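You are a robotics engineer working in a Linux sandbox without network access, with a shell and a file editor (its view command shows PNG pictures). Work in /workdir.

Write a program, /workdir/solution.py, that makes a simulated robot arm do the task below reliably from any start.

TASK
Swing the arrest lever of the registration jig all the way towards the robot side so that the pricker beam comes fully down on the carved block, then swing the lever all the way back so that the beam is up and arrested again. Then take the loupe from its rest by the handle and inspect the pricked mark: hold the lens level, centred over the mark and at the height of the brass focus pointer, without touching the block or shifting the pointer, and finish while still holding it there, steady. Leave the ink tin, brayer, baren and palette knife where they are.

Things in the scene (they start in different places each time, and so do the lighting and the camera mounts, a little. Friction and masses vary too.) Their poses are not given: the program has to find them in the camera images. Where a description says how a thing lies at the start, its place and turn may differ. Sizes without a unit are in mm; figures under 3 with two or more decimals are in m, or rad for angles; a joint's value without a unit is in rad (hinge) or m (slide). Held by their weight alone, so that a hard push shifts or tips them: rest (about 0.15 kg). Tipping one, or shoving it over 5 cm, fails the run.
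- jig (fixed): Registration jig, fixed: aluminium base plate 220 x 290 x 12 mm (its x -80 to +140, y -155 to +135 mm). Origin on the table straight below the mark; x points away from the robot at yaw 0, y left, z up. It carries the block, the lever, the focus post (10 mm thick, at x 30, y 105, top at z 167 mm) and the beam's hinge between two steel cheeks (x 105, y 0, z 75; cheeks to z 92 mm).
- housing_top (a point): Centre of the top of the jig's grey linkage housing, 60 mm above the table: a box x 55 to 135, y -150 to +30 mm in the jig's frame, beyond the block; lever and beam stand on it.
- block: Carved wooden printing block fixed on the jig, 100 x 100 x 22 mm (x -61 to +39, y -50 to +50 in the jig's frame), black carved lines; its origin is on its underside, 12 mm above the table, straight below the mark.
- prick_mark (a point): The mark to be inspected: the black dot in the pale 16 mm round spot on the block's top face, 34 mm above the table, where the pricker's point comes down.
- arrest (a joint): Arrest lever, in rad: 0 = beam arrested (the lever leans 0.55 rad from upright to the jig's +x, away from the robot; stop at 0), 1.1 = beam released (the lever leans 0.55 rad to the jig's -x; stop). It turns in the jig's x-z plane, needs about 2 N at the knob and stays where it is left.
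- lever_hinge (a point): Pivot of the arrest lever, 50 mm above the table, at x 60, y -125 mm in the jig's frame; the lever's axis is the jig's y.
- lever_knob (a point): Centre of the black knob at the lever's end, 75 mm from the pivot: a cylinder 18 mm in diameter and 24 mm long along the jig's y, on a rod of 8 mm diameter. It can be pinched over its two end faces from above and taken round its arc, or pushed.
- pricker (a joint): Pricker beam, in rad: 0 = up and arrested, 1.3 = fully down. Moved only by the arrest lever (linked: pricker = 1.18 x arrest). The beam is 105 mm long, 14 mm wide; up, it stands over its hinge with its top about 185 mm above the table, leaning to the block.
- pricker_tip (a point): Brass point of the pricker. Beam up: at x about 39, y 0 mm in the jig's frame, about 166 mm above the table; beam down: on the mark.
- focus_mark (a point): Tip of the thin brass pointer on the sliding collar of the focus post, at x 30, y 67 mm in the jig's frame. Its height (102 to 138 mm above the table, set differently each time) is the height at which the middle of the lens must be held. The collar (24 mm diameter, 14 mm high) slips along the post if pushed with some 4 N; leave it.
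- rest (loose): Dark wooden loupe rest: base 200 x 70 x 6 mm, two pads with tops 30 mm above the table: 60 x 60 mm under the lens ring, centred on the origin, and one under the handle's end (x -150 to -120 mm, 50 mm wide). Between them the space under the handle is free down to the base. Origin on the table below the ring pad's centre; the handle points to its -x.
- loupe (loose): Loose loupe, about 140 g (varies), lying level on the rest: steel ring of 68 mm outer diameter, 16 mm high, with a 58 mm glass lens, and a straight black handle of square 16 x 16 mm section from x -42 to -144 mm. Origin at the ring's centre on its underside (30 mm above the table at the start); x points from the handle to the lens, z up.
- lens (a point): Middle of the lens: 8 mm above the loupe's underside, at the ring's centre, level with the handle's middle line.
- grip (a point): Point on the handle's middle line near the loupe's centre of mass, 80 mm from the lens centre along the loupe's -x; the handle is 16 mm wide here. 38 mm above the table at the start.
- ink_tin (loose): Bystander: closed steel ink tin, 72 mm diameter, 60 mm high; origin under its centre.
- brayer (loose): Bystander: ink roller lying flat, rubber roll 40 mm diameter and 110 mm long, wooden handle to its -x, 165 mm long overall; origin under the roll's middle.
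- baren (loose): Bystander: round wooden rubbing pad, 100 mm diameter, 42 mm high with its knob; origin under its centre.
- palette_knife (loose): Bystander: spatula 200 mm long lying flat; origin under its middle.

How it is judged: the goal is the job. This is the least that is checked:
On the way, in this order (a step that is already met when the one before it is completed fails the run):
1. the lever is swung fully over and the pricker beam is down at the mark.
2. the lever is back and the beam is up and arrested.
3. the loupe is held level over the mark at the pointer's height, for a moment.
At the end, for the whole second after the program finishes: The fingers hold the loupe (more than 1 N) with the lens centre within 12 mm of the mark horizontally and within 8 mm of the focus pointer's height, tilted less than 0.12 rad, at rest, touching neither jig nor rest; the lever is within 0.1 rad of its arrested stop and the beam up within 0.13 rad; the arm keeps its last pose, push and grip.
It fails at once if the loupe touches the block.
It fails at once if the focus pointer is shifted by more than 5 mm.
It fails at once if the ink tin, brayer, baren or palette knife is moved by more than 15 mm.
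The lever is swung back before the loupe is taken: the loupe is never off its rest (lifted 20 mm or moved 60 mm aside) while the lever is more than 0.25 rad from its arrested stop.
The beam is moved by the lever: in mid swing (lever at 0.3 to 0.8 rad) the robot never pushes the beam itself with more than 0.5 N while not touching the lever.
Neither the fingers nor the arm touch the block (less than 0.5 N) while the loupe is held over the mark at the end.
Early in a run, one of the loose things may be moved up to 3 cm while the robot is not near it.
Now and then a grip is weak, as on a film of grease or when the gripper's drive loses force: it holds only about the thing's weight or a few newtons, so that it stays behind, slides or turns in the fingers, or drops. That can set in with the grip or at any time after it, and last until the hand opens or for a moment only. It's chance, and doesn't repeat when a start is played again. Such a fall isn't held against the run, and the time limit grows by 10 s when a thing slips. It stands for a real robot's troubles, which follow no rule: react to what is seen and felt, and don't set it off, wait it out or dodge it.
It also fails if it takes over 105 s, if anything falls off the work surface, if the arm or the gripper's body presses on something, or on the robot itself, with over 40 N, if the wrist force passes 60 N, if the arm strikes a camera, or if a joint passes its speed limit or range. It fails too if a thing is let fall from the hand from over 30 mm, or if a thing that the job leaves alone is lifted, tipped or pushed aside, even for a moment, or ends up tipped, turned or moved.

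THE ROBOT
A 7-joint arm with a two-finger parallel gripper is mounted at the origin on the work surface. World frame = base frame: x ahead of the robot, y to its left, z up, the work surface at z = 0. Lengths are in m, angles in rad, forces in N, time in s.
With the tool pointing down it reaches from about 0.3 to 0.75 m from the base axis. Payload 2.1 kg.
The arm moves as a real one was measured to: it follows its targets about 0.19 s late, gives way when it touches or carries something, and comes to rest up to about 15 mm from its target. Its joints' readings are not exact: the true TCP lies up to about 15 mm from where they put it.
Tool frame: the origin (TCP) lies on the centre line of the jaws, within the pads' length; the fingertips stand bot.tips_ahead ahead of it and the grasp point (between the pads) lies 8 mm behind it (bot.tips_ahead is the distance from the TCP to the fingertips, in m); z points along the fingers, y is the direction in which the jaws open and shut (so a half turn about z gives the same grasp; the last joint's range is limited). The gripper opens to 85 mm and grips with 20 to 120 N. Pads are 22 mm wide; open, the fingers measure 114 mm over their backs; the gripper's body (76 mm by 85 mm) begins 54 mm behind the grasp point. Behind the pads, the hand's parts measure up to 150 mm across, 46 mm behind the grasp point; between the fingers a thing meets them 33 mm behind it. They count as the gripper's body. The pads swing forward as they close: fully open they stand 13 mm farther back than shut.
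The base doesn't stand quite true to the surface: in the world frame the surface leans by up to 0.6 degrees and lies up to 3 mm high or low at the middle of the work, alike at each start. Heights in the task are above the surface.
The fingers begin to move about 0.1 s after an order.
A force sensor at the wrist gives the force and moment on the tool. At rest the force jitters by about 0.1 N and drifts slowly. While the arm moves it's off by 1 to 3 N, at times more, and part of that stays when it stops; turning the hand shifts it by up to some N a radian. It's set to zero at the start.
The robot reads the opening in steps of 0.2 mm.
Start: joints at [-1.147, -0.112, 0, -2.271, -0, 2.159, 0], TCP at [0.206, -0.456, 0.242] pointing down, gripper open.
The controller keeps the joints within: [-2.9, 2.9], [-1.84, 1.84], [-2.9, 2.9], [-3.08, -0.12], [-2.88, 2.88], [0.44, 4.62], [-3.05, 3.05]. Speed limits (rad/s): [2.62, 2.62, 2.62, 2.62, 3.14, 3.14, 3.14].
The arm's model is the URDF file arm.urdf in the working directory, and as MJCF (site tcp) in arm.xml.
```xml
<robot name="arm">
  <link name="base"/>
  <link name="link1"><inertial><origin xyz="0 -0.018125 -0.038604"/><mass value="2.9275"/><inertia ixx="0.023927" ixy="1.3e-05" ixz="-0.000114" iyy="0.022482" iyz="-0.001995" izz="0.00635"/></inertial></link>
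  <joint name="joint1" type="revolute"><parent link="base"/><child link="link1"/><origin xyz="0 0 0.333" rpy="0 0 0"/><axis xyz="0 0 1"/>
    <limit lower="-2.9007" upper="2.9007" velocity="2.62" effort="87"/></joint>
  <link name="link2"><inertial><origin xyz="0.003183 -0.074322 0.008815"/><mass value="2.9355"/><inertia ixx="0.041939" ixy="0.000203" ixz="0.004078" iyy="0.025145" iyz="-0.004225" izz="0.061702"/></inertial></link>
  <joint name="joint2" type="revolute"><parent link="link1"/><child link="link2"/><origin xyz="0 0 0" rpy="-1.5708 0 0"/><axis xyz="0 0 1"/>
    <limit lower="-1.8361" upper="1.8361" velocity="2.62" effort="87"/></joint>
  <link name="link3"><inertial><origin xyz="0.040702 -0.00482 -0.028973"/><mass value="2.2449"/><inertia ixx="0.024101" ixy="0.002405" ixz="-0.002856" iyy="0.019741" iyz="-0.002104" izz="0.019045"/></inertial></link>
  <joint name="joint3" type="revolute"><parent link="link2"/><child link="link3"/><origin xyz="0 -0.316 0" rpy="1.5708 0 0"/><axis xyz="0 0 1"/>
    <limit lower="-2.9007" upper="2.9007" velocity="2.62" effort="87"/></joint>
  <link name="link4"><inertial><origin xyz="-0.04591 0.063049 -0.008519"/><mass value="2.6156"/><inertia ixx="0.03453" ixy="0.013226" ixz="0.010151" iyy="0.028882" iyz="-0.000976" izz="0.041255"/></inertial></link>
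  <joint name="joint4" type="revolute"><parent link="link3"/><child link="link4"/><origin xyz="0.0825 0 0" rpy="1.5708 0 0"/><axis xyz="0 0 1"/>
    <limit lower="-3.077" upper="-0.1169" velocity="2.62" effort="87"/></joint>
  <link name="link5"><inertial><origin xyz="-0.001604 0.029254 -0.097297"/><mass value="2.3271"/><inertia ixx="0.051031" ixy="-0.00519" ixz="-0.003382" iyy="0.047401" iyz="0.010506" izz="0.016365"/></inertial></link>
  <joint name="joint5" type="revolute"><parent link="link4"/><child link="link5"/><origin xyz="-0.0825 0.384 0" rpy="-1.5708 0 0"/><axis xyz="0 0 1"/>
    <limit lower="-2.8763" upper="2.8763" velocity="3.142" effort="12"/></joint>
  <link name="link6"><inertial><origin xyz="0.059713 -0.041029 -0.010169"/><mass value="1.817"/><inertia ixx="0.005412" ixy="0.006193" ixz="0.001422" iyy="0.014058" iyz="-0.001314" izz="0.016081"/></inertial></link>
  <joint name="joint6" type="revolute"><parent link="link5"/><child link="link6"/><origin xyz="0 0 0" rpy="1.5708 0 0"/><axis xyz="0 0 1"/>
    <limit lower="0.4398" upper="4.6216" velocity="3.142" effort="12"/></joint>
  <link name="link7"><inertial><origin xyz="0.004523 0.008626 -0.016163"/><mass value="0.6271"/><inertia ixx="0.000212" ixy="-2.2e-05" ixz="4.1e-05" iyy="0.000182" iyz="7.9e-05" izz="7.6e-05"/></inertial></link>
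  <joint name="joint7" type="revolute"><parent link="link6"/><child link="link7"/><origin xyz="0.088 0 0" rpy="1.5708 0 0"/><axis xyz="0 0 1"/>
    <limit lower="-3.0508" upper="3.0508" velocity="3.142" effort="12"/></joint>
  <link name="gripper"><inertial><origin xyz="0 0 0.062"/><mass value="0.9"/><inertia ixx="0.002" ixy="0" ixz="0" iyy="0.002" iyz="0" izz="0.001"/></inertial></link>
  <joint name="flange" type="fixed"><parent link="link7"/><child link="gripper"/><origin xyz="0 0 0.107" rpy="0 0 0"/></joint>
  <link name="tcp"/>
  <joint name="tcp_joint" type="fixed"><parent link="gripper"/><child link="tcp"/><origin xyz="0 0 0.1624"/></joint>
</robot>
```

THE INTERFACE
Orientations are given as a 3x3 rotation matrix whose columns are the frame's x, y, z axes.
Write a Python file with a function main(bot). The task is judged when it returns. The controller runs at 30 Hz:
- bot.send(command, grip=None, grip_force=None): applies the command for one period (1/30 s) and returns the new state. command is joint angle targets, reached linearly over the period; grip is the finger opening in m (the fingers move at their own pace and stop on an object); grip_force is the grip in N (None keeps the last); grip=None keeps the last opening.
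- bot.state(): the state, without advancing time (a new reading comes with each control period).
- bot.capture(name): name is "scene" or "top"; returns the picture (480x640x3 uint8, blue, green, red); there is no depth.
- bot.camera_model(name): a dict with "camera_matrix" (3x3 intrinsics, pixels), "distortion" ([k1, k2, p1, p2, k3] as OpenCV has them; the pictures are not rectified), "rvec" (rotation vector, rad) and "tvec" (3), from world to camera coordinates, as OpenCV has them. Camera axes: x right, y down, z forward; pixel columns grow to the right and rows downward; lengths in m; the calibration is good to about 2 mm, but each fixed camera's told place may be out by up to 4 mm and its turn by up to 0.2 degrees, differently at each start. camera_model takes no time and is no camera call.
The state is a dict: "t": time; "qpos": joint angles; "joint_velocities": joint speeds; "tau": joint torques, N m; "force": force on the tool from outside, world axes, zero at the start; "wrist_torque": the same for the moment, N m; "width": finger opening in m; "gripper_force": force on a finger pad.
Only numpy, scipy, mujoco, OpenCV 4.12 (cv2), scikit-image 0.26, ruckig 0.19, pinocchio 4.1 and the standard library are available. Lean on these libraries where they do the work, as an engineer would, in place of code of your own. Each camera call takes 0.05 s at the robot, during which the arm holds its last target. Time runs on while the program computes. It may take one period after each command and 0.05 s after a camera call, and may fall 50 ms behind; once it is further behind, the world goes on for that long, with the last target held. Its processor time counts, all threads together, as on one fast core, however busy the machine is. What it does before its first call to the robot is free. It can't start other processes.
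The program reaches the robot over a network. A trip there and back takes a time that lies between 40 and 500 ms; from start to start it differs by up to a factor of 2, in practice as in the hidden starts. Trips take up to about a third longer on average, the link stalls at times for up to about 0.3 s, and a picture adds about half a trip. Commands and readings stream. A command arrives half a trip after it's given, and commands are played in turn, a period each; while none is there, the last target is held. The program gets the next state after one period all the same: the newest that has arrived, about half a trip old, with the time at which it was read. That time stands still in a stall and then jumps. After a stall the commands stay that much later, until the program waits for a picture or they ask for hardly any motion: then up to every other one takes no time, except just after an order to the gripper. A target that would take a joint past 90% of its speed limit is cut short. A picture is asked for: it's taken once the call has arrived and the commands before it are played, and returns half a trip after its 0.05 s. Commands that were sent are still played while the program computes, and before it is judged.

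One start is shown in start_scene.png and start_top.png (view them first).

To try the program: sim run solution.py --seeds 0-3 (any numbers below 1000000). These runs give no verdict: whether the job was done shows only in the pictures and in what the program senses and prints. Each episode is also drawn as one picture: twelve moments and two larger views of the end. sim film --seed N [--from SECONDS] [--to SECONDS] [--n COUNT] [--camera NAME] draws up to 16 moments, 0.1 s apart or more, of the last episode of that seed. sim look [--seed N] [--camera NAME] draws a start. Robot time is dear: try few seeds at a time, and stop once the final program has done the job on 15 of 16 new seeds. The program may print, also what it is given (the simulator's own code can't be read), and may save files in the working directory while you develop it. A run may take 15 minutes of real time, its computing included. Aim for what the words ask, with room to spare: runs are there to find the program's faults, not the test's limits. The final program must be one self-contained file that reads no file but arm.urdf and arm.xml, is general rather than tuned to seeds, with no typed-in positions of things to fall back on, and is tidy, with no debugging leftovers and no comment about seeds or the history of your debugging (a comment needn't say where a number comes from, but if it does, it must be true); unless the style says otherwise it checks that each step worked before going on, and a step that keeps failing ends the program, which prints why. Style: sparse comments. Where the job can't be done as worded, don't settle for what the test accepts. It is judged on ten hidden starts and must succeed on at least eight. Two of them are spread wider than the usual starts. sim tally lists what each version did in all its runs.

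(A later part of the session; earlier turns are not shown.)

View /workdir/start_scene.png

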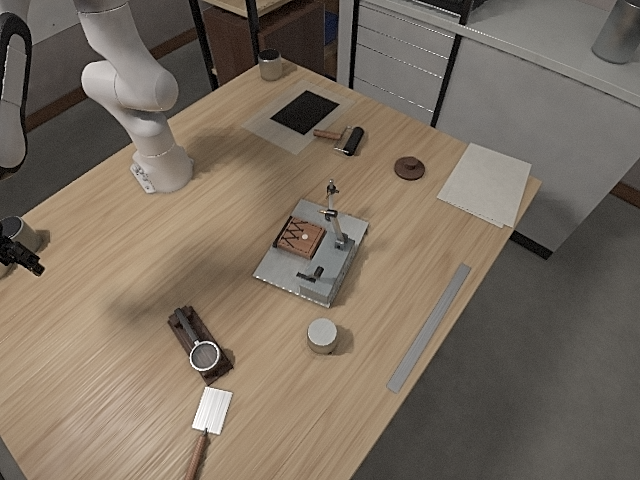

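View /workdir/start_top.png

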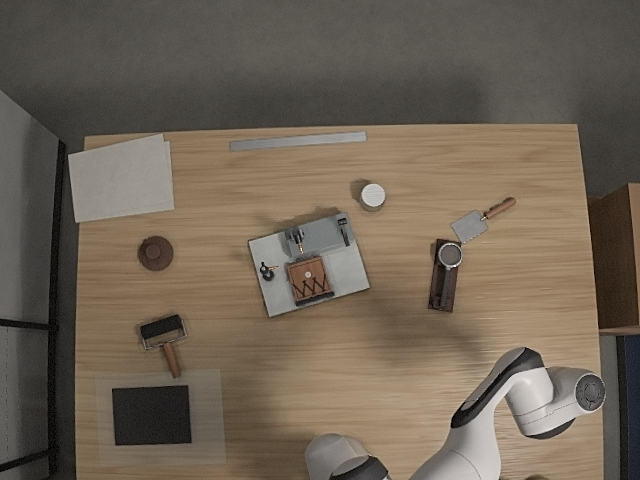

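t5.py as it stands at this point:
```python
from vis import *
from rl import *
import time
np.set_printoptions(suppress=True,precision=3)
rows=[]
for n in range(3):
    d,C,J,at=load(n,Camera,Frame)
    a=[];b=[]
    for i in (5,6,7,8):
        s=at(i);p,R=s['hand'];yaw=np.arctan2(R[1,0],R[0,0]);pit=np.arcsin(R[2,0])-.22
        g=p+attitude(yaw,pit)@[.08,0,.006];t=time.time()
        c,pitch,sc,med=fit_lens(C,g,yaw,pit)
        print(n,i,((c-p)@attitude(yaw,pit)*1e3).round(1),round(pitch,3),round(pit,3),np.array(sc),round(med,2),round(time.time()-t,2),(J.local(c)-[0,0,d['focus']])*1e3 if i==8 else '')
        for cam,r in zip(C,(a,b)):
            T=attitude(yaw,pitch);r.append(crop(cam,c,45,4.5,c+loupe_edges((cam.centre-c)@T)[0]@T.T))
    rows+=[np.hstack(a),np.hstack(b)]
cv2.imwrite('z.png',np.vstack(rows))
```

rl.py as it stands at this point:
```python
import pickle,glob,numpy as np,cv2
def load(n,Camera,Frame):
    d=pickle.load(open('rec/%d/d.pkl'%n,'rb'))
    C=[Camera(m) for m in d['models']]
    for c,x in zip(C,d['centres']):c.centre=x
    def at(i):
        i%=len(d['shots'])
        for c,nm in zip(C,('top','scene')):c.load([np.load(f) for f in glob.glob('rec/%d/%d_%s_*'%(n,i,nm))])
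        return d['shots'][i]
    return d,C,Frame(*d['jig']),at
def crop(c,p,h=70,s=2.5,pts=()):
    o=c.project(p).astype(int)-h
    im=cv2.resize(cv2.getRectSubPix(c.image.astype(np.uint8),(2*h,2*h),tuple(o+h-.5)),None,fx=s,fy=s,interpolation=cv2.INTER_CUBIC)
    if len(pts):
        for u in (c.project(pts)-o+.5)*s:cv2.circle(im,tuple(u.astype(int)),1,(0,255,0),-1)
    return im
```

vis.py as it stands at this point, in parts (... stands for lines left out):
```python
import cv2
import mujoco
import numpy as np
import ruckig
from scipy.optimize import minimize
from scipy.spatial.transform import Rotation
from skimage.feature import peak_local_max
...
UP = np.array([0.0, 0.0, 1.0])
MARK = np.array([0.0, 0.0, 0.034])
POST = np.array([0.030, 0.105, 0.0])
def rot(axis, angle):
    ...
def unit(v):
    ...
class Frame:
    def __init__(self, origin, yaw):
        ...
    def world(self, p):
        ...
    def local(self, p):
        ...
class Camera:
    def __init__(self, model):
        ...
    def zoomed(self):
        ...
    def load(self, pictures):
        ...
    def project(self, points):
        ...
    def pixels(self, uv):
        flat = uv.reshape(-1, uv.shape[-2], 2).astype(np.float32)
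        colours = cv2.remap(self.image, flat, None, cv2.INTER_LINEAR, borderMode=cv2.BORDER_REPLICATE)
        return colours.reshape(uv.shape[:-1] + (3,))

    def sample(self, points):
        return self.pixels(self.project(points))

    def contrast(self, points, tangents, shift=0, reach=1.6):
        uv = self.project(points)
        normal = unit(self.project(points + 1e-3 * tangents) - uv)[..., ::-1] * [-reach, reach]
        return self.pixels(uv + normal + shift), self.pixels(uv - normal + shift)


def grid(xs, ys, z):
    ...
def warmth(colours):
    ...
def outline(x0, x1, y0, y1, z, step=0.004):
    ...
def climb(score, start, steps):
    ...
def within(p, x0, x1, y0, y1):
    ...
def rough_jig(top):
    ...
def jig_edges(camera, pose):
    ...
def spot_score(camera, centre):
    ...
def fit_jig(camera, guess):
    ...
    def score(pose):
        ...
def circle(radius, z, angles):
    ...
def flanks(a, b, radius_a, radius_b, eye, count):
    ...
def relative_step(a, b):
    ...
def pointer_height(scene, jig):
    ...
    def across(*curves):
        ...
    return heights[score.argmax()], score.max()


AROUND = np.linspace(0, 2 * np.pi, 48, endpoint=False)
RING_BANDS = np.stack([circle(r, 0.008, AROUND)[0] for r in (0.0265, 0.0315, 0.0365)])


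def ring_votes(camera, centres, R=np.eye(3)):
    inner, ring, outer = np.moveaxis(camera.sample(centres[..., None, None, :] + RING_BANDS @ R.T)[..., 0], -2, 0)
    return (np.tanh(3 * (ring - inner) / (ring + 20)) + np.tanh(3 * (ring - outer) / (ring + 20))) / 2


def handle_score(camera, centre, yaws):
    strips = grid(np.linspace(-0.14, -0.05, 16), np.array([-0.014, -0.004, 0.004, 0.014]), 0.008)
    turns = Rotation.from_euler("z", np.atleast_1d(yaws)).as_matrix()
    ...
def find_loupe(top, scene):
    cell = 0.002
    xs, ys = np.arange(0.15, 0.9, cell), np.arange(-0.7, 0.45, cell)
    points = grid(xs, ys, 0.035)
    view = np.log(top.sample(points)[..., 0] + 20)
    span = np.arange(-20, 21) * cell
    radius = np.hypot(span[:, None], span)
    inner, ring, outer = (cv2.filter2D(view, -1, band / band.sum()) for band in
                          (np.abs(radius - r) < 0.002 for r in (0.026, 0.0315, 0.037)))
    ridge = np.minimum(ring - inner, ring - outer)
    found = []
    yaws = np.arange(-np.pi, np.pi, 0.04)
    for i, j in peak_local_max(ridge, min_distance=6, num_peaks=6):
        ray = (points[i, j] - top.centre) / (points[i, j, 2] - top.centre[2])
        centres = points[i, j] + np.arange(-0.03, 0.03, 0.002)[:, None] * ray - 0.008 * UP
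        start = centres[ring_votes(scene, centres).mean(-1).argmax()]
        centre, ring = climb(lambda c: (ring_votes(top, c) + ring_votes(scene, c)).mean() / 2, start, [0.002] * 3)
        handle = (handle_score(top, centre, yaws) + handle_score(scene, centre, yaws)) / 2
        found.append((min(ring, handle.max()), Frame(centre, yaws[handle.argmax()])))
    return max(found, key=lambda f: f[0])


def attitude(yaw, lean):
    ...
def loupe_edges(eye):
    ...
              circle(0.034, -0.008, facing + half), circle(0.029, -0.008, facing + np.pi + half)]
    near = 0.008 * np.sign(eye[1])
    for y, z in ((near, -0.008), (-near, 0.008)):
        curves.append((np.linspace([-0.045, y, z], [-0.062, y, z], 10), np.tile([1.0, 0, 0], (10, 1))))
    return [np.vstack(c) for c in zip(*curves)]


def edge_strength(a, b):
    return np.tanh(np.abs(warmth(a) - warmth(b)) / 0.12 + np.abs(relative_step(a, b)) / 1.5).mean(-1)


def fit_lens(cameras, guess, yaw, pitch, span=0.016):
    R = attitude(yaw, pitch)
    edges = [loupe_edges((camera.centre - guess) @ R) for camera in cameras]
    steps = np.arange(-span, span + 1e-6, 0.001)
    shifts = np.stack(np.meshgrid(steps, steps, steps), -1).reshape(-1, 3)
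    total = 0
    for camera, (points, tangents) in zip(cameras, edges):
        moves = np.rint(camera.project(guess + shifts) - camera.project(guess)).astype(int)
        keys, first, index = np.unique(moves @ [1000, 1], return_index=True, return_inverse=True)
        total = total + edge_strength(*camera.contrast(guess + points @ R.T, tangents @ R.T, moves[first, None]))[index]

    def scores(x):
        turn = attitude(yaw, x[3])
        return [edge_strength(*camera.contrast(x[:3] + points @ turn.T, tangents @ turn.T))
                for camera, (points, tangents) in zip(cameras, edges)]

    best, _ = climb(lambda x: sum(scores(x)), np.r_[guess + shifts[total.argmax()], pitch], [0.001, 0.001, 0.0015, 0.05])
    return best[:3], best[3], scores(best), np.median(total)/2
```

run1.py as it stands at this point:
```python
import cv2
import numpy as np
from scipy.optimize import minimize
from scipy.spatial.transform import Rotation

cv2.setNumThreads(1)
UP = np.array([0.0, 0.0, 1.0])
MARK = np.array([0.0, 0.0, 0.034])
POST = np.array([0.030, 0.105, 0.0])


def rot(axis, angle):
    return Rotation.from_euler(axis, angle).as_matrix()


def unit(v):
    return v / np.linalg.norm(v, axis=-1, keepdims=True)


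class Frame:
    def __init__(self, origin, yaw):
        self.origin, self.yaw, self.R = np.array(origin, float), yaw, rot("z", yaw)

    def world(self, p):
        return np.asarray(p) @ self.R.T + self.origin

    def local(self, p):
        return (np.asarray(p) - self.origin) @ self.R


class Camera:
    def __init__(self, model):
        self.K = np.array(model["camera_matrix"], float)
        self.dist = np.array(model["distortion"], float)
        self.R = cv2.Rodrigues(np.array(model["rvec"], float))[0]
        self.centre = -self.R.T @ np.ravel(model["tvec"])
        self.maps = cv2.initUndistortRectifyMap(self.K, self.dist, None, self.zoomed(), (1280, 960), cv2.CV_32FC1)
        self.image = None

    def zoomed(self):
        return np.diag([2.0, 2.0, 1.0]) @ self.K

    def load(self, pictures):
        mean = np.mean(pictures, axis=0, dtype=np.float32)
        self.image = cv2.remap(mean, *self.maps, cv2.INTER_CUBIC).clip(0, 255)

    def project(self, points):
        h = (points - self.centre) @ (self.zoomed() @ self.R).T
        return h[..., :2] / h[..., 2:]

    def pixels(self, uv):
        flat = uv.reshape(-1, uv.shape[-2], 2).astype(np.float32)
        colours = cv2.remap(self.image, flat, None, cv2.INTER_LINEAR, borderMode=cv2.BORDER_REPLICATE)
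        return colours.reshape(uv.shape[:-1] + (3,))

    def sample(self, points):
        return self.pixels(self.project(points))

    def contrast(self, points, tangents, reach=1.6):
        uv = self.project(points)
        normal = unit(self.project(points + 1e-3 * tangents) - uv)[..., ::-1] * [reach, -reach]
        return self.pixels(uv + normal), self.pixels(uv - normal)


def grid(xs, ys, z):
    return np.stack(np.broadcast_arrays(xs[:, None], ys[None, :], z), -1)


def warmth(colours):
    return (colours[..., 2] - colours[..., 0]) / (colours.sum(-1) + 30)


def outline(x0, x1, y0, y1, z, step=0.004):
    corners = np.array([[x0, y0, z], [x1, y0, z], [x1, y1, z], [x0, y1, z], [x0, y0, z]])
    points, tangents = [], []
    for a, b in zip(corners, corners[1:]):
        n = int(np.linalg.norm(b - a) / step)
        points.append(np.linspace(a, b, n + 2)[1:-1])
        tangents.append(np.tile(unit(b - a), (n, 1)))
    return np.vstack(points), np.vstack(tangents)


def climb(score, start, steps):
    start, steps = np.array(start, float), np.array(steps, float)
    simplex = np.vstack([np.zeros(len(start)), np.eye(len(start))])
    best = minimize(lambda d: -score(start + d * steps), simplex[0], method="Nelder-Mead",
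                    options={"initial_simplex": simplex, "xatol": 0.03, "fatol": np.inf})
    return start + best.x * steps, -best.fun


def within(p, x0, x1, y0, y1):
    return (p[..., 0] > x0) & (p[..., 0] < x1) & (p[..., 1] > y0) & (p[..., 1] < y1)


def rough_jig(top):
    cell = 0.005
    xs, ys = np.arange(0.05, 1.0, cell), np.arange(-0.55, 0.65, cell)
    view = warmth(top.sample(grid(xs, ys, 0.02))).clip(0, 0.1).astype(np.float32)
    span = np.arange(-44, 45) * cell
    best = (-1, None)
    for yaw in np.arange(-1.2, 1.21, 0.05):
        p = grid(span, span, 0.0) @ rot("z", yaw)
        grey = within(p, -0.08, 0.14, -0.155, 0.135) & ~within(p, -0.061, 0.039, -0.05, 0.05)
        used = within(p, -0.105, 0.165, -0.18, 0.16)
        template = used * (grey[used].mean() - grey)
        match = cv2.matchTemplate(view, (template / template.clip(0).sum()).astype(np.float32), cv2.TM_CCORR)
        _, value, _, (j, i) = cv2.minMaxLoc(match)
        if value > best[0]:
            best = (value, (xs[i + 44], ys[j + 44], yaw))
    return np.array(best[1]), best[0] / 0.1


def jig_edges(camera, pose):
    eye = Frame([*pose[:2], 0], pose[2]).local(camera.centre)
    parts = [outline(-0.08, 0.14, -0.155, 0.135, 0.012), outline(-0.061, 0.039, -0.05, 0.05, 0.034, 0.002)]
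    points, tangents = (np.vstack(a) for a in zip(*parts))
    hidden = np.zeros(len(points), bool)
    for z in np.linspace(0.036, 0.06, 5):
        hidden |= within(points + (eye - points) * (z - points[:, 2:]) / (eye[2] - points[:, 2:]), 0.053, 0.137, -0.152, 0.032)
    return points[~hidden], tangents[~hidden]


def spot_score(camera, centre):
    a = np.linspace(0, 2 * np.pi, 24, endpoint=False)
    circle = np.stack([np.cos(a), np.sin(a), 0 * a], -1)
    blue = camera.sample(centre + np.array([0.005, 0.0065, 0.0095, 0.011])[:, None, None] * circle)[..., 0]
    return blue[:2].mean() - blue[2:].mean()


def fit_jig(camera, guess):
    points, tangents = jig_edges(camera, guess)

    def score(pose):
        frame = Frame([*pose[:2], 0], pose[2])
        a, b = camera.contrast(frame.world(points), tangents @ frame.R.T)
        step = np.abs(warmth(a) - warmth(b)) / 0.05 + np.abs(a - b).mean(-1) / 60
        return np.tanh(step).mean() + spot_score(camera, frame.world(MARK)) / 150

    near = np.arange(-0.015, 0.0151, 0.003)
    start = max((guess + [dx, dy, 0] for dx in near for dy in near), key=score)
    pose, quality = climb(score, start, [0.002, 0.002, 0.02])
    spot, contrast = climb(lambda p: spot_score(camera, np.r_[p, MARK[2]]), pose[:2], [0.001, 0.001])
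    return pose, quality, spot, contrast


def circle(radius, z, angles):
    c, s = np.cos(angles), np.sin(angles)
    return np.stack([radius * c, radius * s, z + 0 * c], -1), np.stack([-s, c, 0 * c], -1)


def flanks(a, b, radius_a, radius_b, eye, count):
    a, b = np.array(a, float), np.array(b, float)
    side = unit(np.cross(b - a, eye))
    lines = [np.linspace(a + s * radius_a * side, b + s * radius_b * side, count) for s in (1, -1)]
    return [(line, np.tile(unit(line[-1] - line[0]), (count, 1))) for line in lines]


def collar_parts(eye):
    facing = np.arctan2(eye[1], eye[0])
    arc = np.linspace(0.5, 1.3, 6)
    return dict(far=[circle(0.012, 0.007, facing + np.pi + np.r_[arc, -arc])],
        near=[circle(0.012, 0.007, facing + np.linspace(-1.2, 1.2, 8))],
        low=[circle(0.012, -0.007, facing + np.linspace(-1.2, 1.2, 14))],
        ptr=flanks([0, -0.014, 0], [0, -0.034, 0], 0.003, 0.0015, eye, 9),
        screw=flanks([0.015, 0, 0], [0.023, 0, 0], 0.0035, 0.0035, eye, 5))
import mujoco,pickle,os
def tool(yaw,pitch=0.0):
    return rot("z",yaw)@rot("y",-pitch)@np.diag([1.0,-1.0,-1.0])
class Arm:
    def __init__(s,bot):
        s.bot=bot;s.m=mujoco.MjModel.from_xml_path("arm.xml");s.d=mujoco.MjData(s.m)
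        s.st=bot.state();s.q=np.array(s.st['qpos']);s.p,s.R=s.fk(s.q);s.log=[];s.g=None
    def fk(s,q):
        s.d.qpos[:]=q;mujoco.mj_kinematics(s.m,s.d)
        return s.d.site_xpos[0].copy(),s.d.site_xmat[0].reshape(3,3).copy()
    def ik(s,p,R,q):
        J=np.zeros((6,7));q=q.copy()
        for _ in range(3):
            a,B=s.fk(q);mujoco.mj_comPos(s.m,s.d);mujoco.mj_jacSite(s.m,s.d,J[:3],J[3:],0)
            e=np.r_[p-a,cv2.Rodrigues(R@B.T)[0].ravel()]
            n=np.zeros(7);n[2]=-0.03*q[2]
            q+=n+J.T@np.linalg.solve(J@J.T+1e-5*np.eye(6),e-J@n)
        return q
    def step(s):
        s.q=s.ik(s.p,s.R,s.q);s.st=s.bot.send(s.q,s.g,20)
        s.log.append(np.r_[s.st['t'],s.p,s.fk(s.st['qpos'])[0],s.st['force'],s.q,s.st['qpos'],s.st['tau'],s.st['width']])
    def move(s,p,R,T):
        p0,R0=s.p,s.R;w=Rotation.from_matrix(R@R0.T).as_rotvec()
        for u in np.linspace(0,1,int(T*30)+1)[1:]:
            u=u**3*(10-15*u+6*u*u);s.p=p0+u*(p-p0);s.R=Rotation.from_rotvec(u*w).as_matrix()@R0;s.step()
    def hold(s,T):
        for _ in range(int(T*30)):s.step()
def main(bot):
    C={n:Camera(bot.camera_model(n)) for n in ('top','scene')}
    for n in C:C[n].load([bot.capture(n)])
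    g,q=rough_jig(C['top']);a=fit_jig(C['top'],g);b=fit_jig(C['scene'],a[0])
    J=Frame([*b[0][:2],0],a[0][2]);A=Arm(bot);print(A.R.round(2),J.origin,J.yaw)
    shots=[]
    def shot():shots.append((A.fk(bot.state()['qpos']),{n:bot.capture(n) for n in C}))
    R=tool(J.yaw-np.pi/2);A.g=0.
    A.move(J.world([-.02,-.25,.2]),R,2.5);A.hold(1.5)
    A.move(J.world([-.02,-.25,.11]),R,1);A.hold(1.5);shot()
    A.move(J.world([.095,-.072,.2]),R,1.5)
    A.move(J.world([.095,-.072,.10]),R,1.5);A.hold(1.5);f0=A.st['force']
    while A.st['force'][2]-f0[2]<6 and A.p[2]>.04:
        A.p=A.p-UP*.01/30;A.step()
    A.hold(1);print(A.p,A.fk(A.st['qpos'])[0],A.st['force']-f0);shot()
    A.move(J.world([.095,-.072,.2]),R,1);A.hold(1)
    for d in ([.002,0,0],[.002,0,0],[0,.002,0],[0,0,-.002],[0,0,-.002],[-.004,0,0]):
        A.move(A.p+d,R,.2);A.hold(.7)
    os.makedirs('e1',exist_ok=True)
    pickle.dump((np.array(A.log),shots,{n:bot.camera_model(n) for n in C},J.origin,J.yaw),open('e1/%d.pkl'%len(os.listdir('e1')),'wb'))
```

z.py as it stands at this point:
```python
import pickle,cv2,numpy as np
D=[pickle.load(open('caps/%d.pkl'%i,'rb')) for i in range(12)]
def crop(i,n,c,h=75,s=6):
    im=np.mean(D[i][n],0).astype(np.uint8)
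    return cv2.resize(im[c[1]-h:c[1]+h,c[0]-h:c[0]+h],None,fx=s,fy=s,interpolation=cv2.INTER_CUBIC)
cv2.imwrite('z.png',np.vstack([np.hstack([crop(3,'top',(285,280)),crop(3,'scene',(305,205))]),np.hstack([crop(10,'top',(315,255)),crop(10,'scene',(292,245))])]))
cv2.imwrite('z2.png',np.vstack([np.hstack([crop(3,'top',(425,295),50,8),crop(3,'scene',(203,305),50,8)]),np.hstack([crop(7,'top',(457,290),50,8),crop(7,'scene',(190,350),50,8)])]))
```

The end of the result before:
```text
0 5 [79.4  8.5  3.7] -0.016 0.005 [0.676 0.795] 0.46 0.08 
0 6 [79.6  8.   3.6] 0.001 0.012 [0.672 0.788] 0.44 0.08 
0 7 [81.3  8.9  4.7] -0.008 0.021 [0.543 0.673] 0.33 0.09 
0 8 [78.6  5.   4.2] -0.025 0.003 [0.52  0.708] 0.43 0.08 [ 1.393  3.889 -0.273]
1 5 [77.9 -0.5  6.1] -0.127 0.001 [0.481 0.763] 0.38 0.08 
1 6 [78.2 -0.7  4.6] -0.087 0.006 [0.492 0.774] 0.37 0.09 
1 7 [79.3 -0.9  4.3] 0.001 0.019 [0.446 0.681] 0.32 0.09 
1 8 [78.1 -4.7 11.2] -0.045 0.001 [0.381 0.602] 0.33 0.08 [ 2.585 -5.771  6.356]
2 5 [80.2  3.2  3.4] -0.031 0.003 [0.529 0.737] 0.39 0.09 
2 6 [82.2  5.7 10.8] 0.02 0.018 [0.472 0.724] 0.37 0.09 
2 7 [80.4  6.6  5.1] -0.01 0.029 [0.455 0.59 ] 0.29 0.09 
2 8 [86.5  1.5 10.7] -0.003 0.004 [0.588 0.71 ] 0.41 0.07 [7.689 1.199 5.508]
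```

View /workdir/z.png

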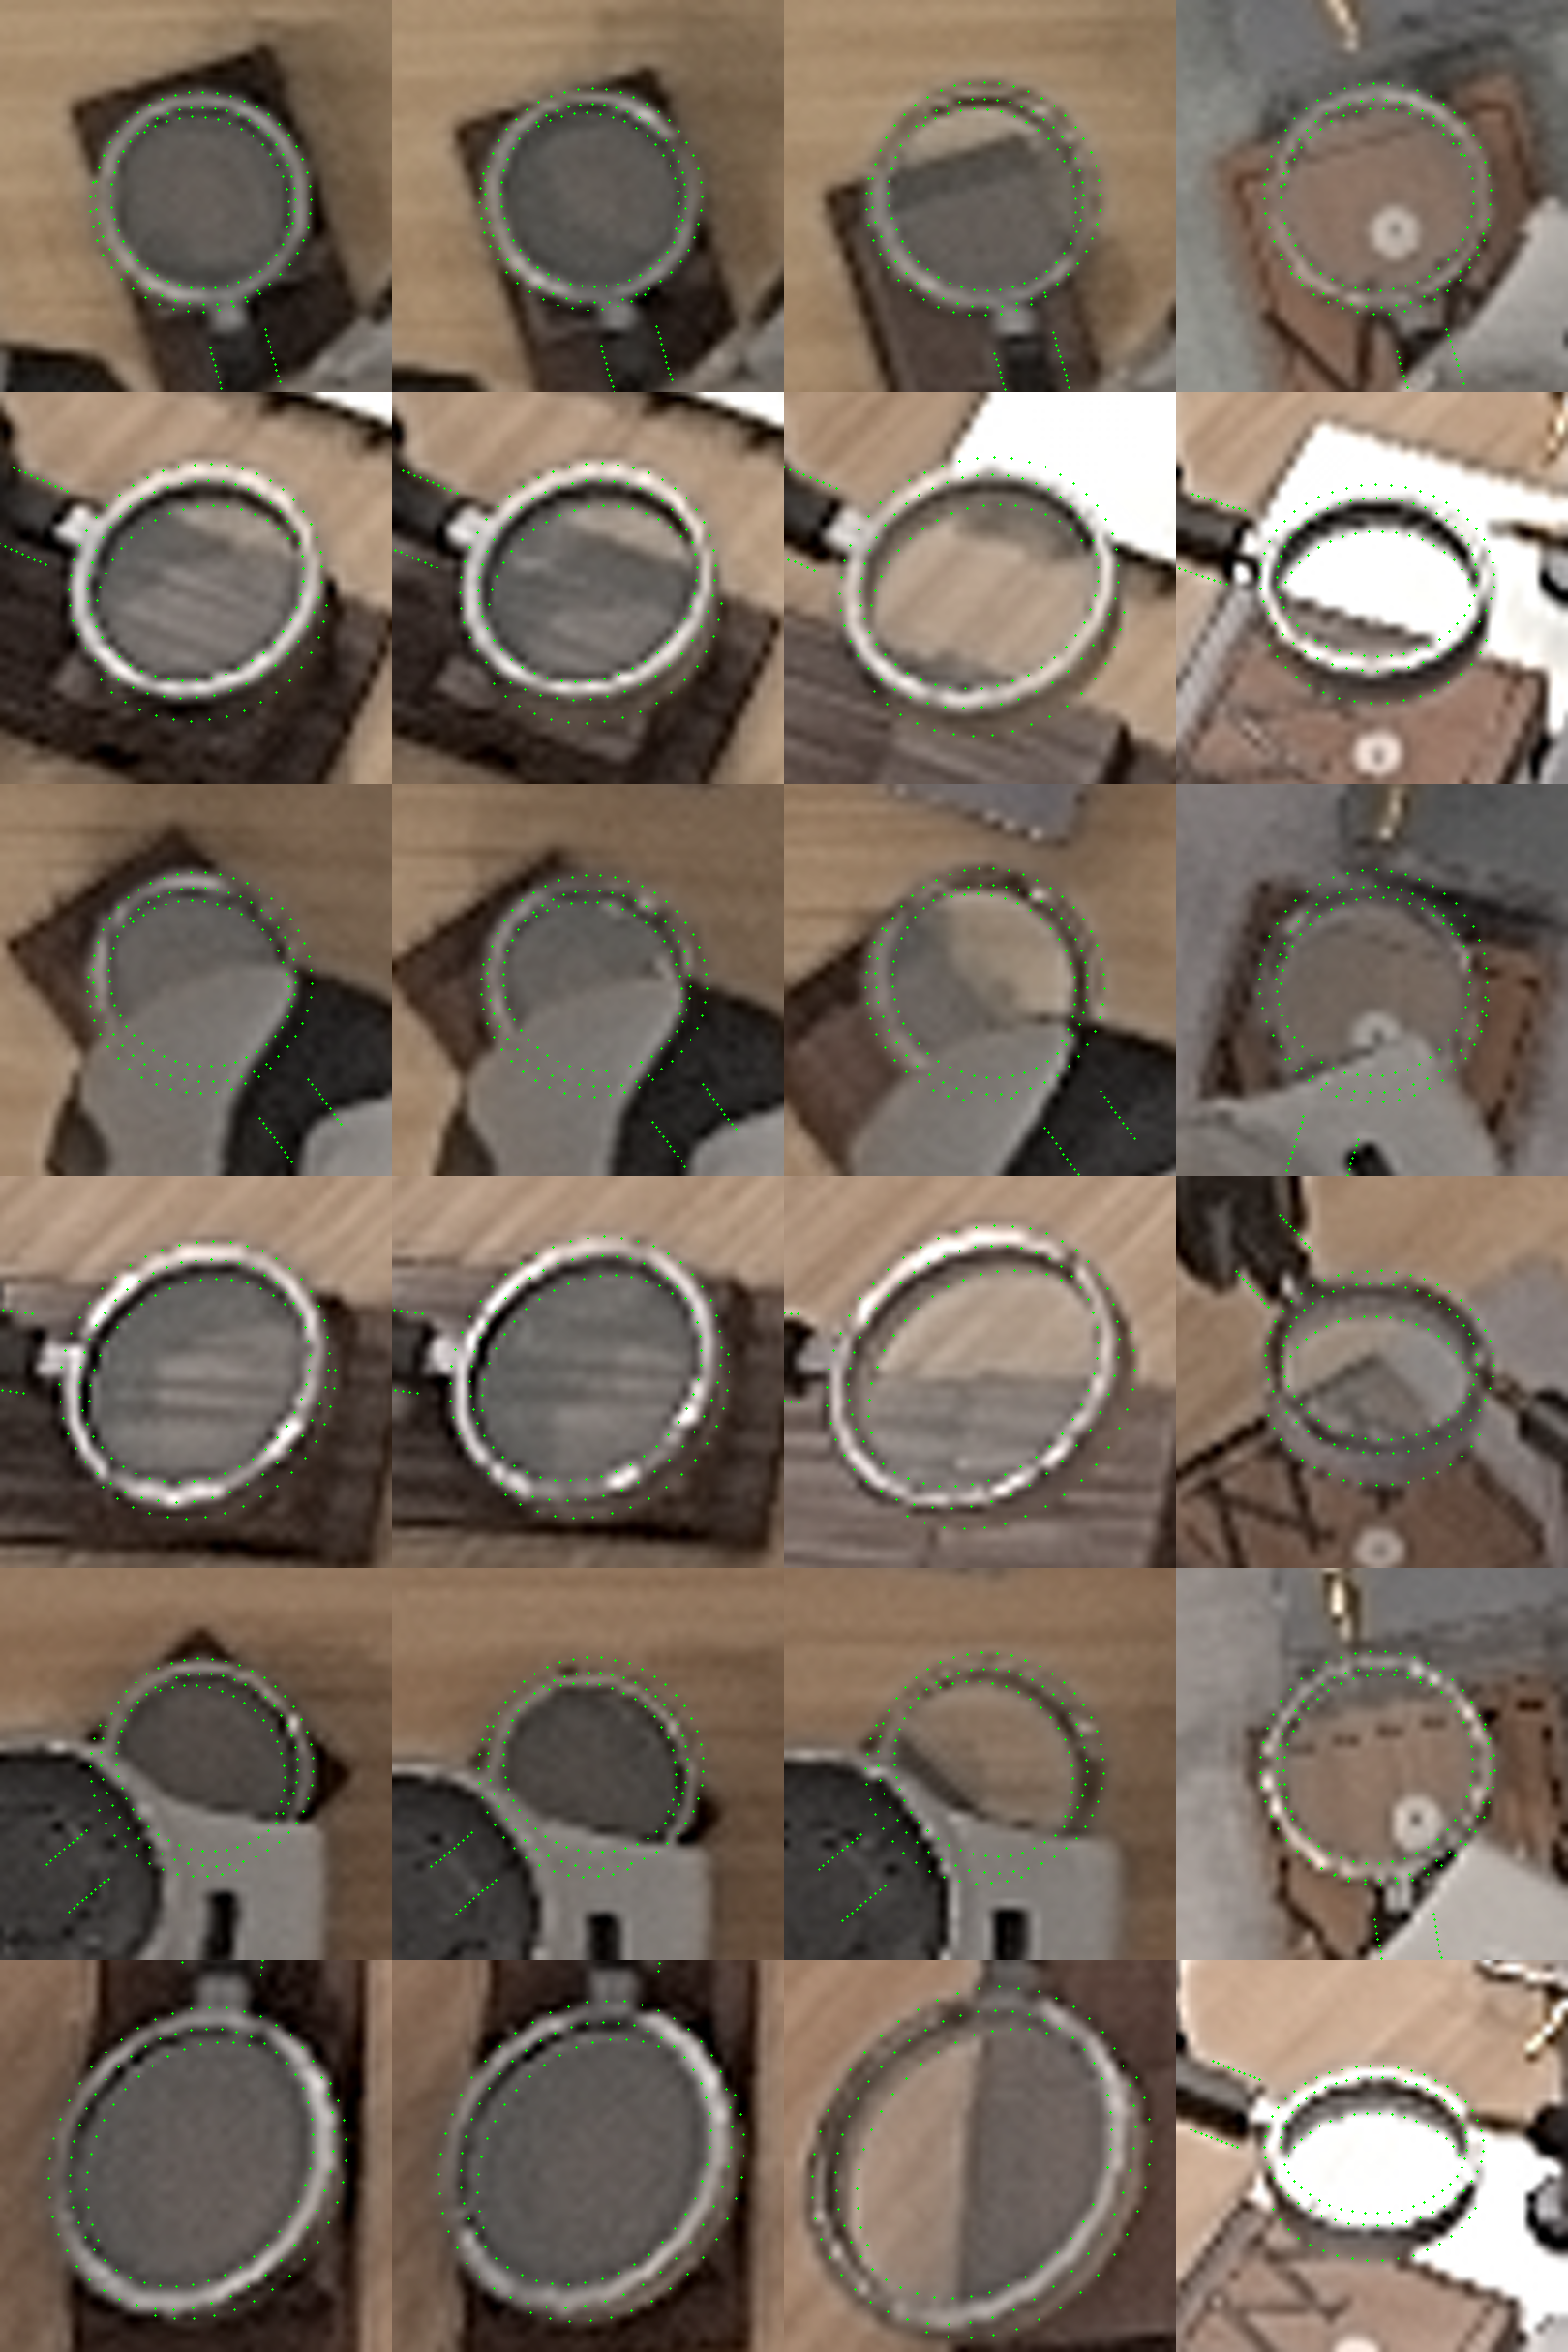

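```bash
cd /workdir; python - <<'E'
s=open('/workdir/vis.py').read()
s=s[:s.index("def fit_lens")]
s=s.replace("def ring_votes(camera, centres, R=np.eye(3)):\n    inner, ring, outer = np.moveaxis(camera.sample(centres[..., None, None, :] + RING_BANDS @ R.T)[..., 0], -2, 0)\n    return (np.tanh(3 * (ring - inner) / (ring + 20)) + np.tanh(3 * (ring - outer) / (ring + 20))) / 2",
"""def ring_score(camera, centres, R=np.eye(3)):
    blue = camera.sample(centres[..., None, None, :] + RING_BANDS @ R.T)[..., 0]
    ring = blue[..., 1:2, :]
    return np.tanh(3 * (ring - blue[..., ::2, :]) / (ring + 20)).clip(-0.2).mean((-2, -1))""")
s=s.replace("ring_votes(scene, centres).mean(-1)","ring_score(scene, centres)").replace("(ring_votes(top, c) + ring_votes(scene, c)).mean() / 2","(ring_score(top, c) + ring_score(scene, c)) / 2")
s+='''def fit_lens(cameras, guess, yaw, pitch, span=0.016):
    edges = [loupe_edges((camera.centre - guess) @ attitude(yaw, pitch)) for camera in cameras]

    def view_score(k, centres, R):
        points, tangents = edges[k]
        rims = edge_strength(*cameras[k].contrast(centres[..., None, :] + points @ R.T, tangents @ R.T))
        return rims + 0.6 * ring_score(cameras[k], centres, R)

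    steps = np.arange(-span, span + 1e-6, 0.001)
    centres = guess + np.stack(np.meshgrid(steps, steps, steps), -1).reshape(-1, 3)
    total = 0
    for k, camera in enumerate(cameras):
        _, first, index = np.unique(np.rint(camera.project(centres)) @ [2000, 1], return_index=True, return_inverse=True)
        total = total + view_score(k, centres[first], attitude(yaw, pitch))[index]

    def scores(x):
        return [view_score(k, x[:3], attitude(yaw, x[3])) for k in range(len(cameras))]

    best, _ = climb(lambda x: sum(scores(x)), np.r_[centres[total.argmax()], pitch], [0.001, 0.001, 0.0015, 0.05])
    return best[:3], best[3], scores(best), 0


def beam_angle(scene, jig):
    pivot = np.array([0.105, 0.0, 0.075])
    eye = jig.local(scene.centre) - pivot

    def score(angle):
        R = rot("y", 1.3 - angle)
        curves = (flanks([-0.025, 0, 0], [-0.092, 0, 0], 0.007, 0.007, eye @ R, 20)
                  + flanks([-0.105, 0, 0.008], [-0.105, 0, -0.012], 0.007, 0.007, eye @ R, 6))
        points, tangents = (np.vstack(c) @ R.T for c in zip(*curves))
        return edge_strength(*scene.contrast(jig.world(points + pivot), tangents @ jig.R.T, reach=2.5))

    angles = np.linspace(0, 1.3, 53)
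    s=np.array([score(a) for a in angles]);b=angles[s.argmax()]
    return b,s.max(),s[abs(angles-b)>.15].max()
'''
s=s.replace("tangents, shift=0, reach=1.6):","tangents, reach=1.6):").replace("self.pixels(uv + normal + shift), self.pixels(uv - normal + shift)","self.pixels(uv + normal), self.pixels(uv - normal)")
open('/workdir/vis.py','w').write(s)
E
python t5.py; cat > t6.py <<'E'
from vis import *
from rl import *
np.set_printoptions(suppress=True,precision=2)
for n in range(3):
    d,C,J,at=load(n,Camera,Frame)
    for i in (0,2,3):
        at(i);print(n,i,np.array(beam_angle(C[1],J)))
    at(3);print('empty',np.array(fit_lens(C,J.world([0,0,d['focus']]),J.yaw,0)[2]))
    at(8);print('off',[np.array(fit_lens(C,J.world([0,0,d['focus']+z]),J.yaw,0)[2]) for z in(-.03,.035)])
for i in range(12):
    d=pickle.load(open('caps/%d.pkl'%i,'rb'))
    C={n:Camera(d[n+'_m']) for n in ('top','scene')}
    for n in C:C[n].load(d[n][:1])
    a=fit_jig(C['top'],rough_jig(C['top'])[0])[0];b=fit_jig(C['scene'],a)[0]
    print(i,np.array(beam_angle(C['scene'],Frame([*b[:2],0],a[2]))))
E
python t6.py
```

```text
0 5 [80.2  8.4  5.1] 0.037 0.005 [1.174 1.315] 0 0.09 
0 6 [79.6  8.1  3.4] 0.002 0.012 [1.122 1.318] 0 0.09 
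0 7 [81.7  8.8  5.3] 0.008 0.021 [0.747 1.098] 0 0.1 
0 8 [78.5  4.8  4.6] -0.019 0.003 [0.849 1.034] 0 0.08 [1.249 3.743 0.049]
1 5 [77.7 -0.5  5.5] -0.127 0.001 [0.661 1.279] 0 0.1 
1 6 [78.3 -0.6  4.6] -0.081 0.006 [0.675 1.271] 0 0.09 
1 7 [79.  -0.8  3.8] 0.002 0.019 [0.556 1.117] 0 0.1 
1 8 [72.9 -4.5 13.8] -0.077 0.001 [0.478 0.658] 0 0.09 [-2.583 -5.513  8.884]
2 5 [80.3  3.3  4.4] -0.08 0.003 [0.834 1.239] 0 0.13 
2 6 [80.3  3.2  4.5] -0.072 0.018 [0.792 1.198] 0 0.11 
2 7 [80.4  6.5  5.8] -0.017 0.029 [0.547 0.815] 0 0.11 
2 8 [86.3  1.4 10.5] -0.006 0.004 [0.972 1.081] 0 0.08 [7.49  1.13  5.352]
0 0 [0.   0.88 0.59]
0 2 [1.25 0.92 0.62]
0 3 [0.03 0.88 0.59]
empty [0.58 0.39]
off [array([0.89, 0.64], dtype=float32), array([0.43, 1.03], dtype=float32)]
1 0 [0.   0.69 0.48]
1 2 [1.25 0.71 0.53]
1 3 [0.   0.7  0.51]
empty [0.58 0.42]
off [array([0.5 , 0.58], dtype=float32), array([0.43, 0.65], dtype=float32)]
2 0 [0.03 0.93 0.5 ]
2 2 [1.28 0.79 0.56]
2 3 [0.03 0.91 0.5 ]
empty [0.55 0.39]
off [array([0.97, 0.62], dtype=float32), array([0.41, 1.04], dtype=float32)]
0 [0.   0.85 0.52]
1 [0.   0.88 0.59]
2 [0.05 0.74 0.56]
3 [0.   0.71 0.41]
4 [0.   0.71 0.49]
5 [0.   0.95 0.52]
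6 [0.   0.68 0.42]
7 [0.   0.79 0.49]
8 [0.   0.58 0.51]
9 [0.03 0.92 0.51]
10 [0.   0.68 0.46]
11 [0.03 0.74 0.53]
```

```bash
cd /workdir; python - <<'E'
s=open('/workdir/vis.py').read()
s=s.replace("def fit_lens(cameras, guess, yaw, pitch, span=0.016):","def fit_lens(cameras, guess, yaw, pitch, empty=None, span=0.016,W=.6):")
s=s.replace("""        rims = edge_strength(*cameras[k].contrast(centres[..., None, :] + points @ R.T, tangents @ R.T))
        return rims + 0.6 * ring_score(cameras[k], centres, R)""","""        rims = centres[..., None, :] + points @ R.T, tangents @ R.T
        now = edge_step(*cameras[k].contrast(*rims))
        if empty:
            now = (now - 0.7*edge_step(*empty[k].contrast(*rims))).clip(0)
        return np.tanh(now).mean(-1) + W * ring_score(cameras[k], centres, R)""")
s=s.replace("def edge_strength(a, b):","def edge_step(a,b):\n    return np.abs(warmth(a) - warmth(b)) / 0.12 + np.abs(relative_step(a, b)) / 1.5\n\n\ndef edge_strength(a, b):")
open('/workdir/vis.py','w').write(s)
E
cat > t6.py <<'E'
from vis import *
from rl import *
import copy
np.set_printoptions(suppress=True,precision=2)
rows=[]
for n in range(3):
    d,C,J,at=load(n,Camera,Frame)
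    at(0);E=[copy.copy(c) for c in C]
    at(3);print('empty',np.array(fit_lens(C,J.world([0,0,d['focus']]),J.yaw,0,E)[2]))
    at(8);g=J.world([0,0,d['focus']])
    for W in (0,.3,.6):
        c,p,sc,_=fit_lens(C,g,J.yaw,0,E,W=W);print(W,(c-g)@J.R*1e3,round(p,3),np.array(sc))
    row=[]
    for cam,e in zip(C,E):
        T=attitude(J.yaw,p);row.append(crop(cam,c,45,5,c+loupe_edges((cam.centre-c)@T)[0]@T.T))
        row.append((128+150*np.log((crop(cam,c,45,5)+15.)/(crop(e,c,45,5)+15.))).clip(0,255).astype(np.uint8))
    rows.append(np.hstack(row))
cv2.imwrite('z.png',np.vstack(rows))
E
python t6.py
```

View /workdir/z.png

```text
empty [0.3  0.21]
0 [ 0.99  3.83 -0.07] -0.03 [0.35 0.67]
0.3 [0.89 3.6  0.32] -0.025 [0.51 0.83]
0.6 [0.94 3.67 0.25] -0.021 [0.68 0.99]
empty [0.32 0.19]
0 [ 2.75 -6.39  7.32] -0.06 [0.24 0.5 ]
0.3 [-3.14 -5.08  8.28] -0.078 [0.3  0.48]
0.6 [-3.22 -4.87  8.02] -0.067 [0.36 0.55]
empty [0.27 0.2 ]
0 [7.53 1.17 4.98] -0.02 [0.46 0.63]
0.3 [7.54 1.12 5.07] -0.017 [0.65 0.81]
0.6 [7.51 0.98 5.22] -0.015 [0.84 0.99]
```

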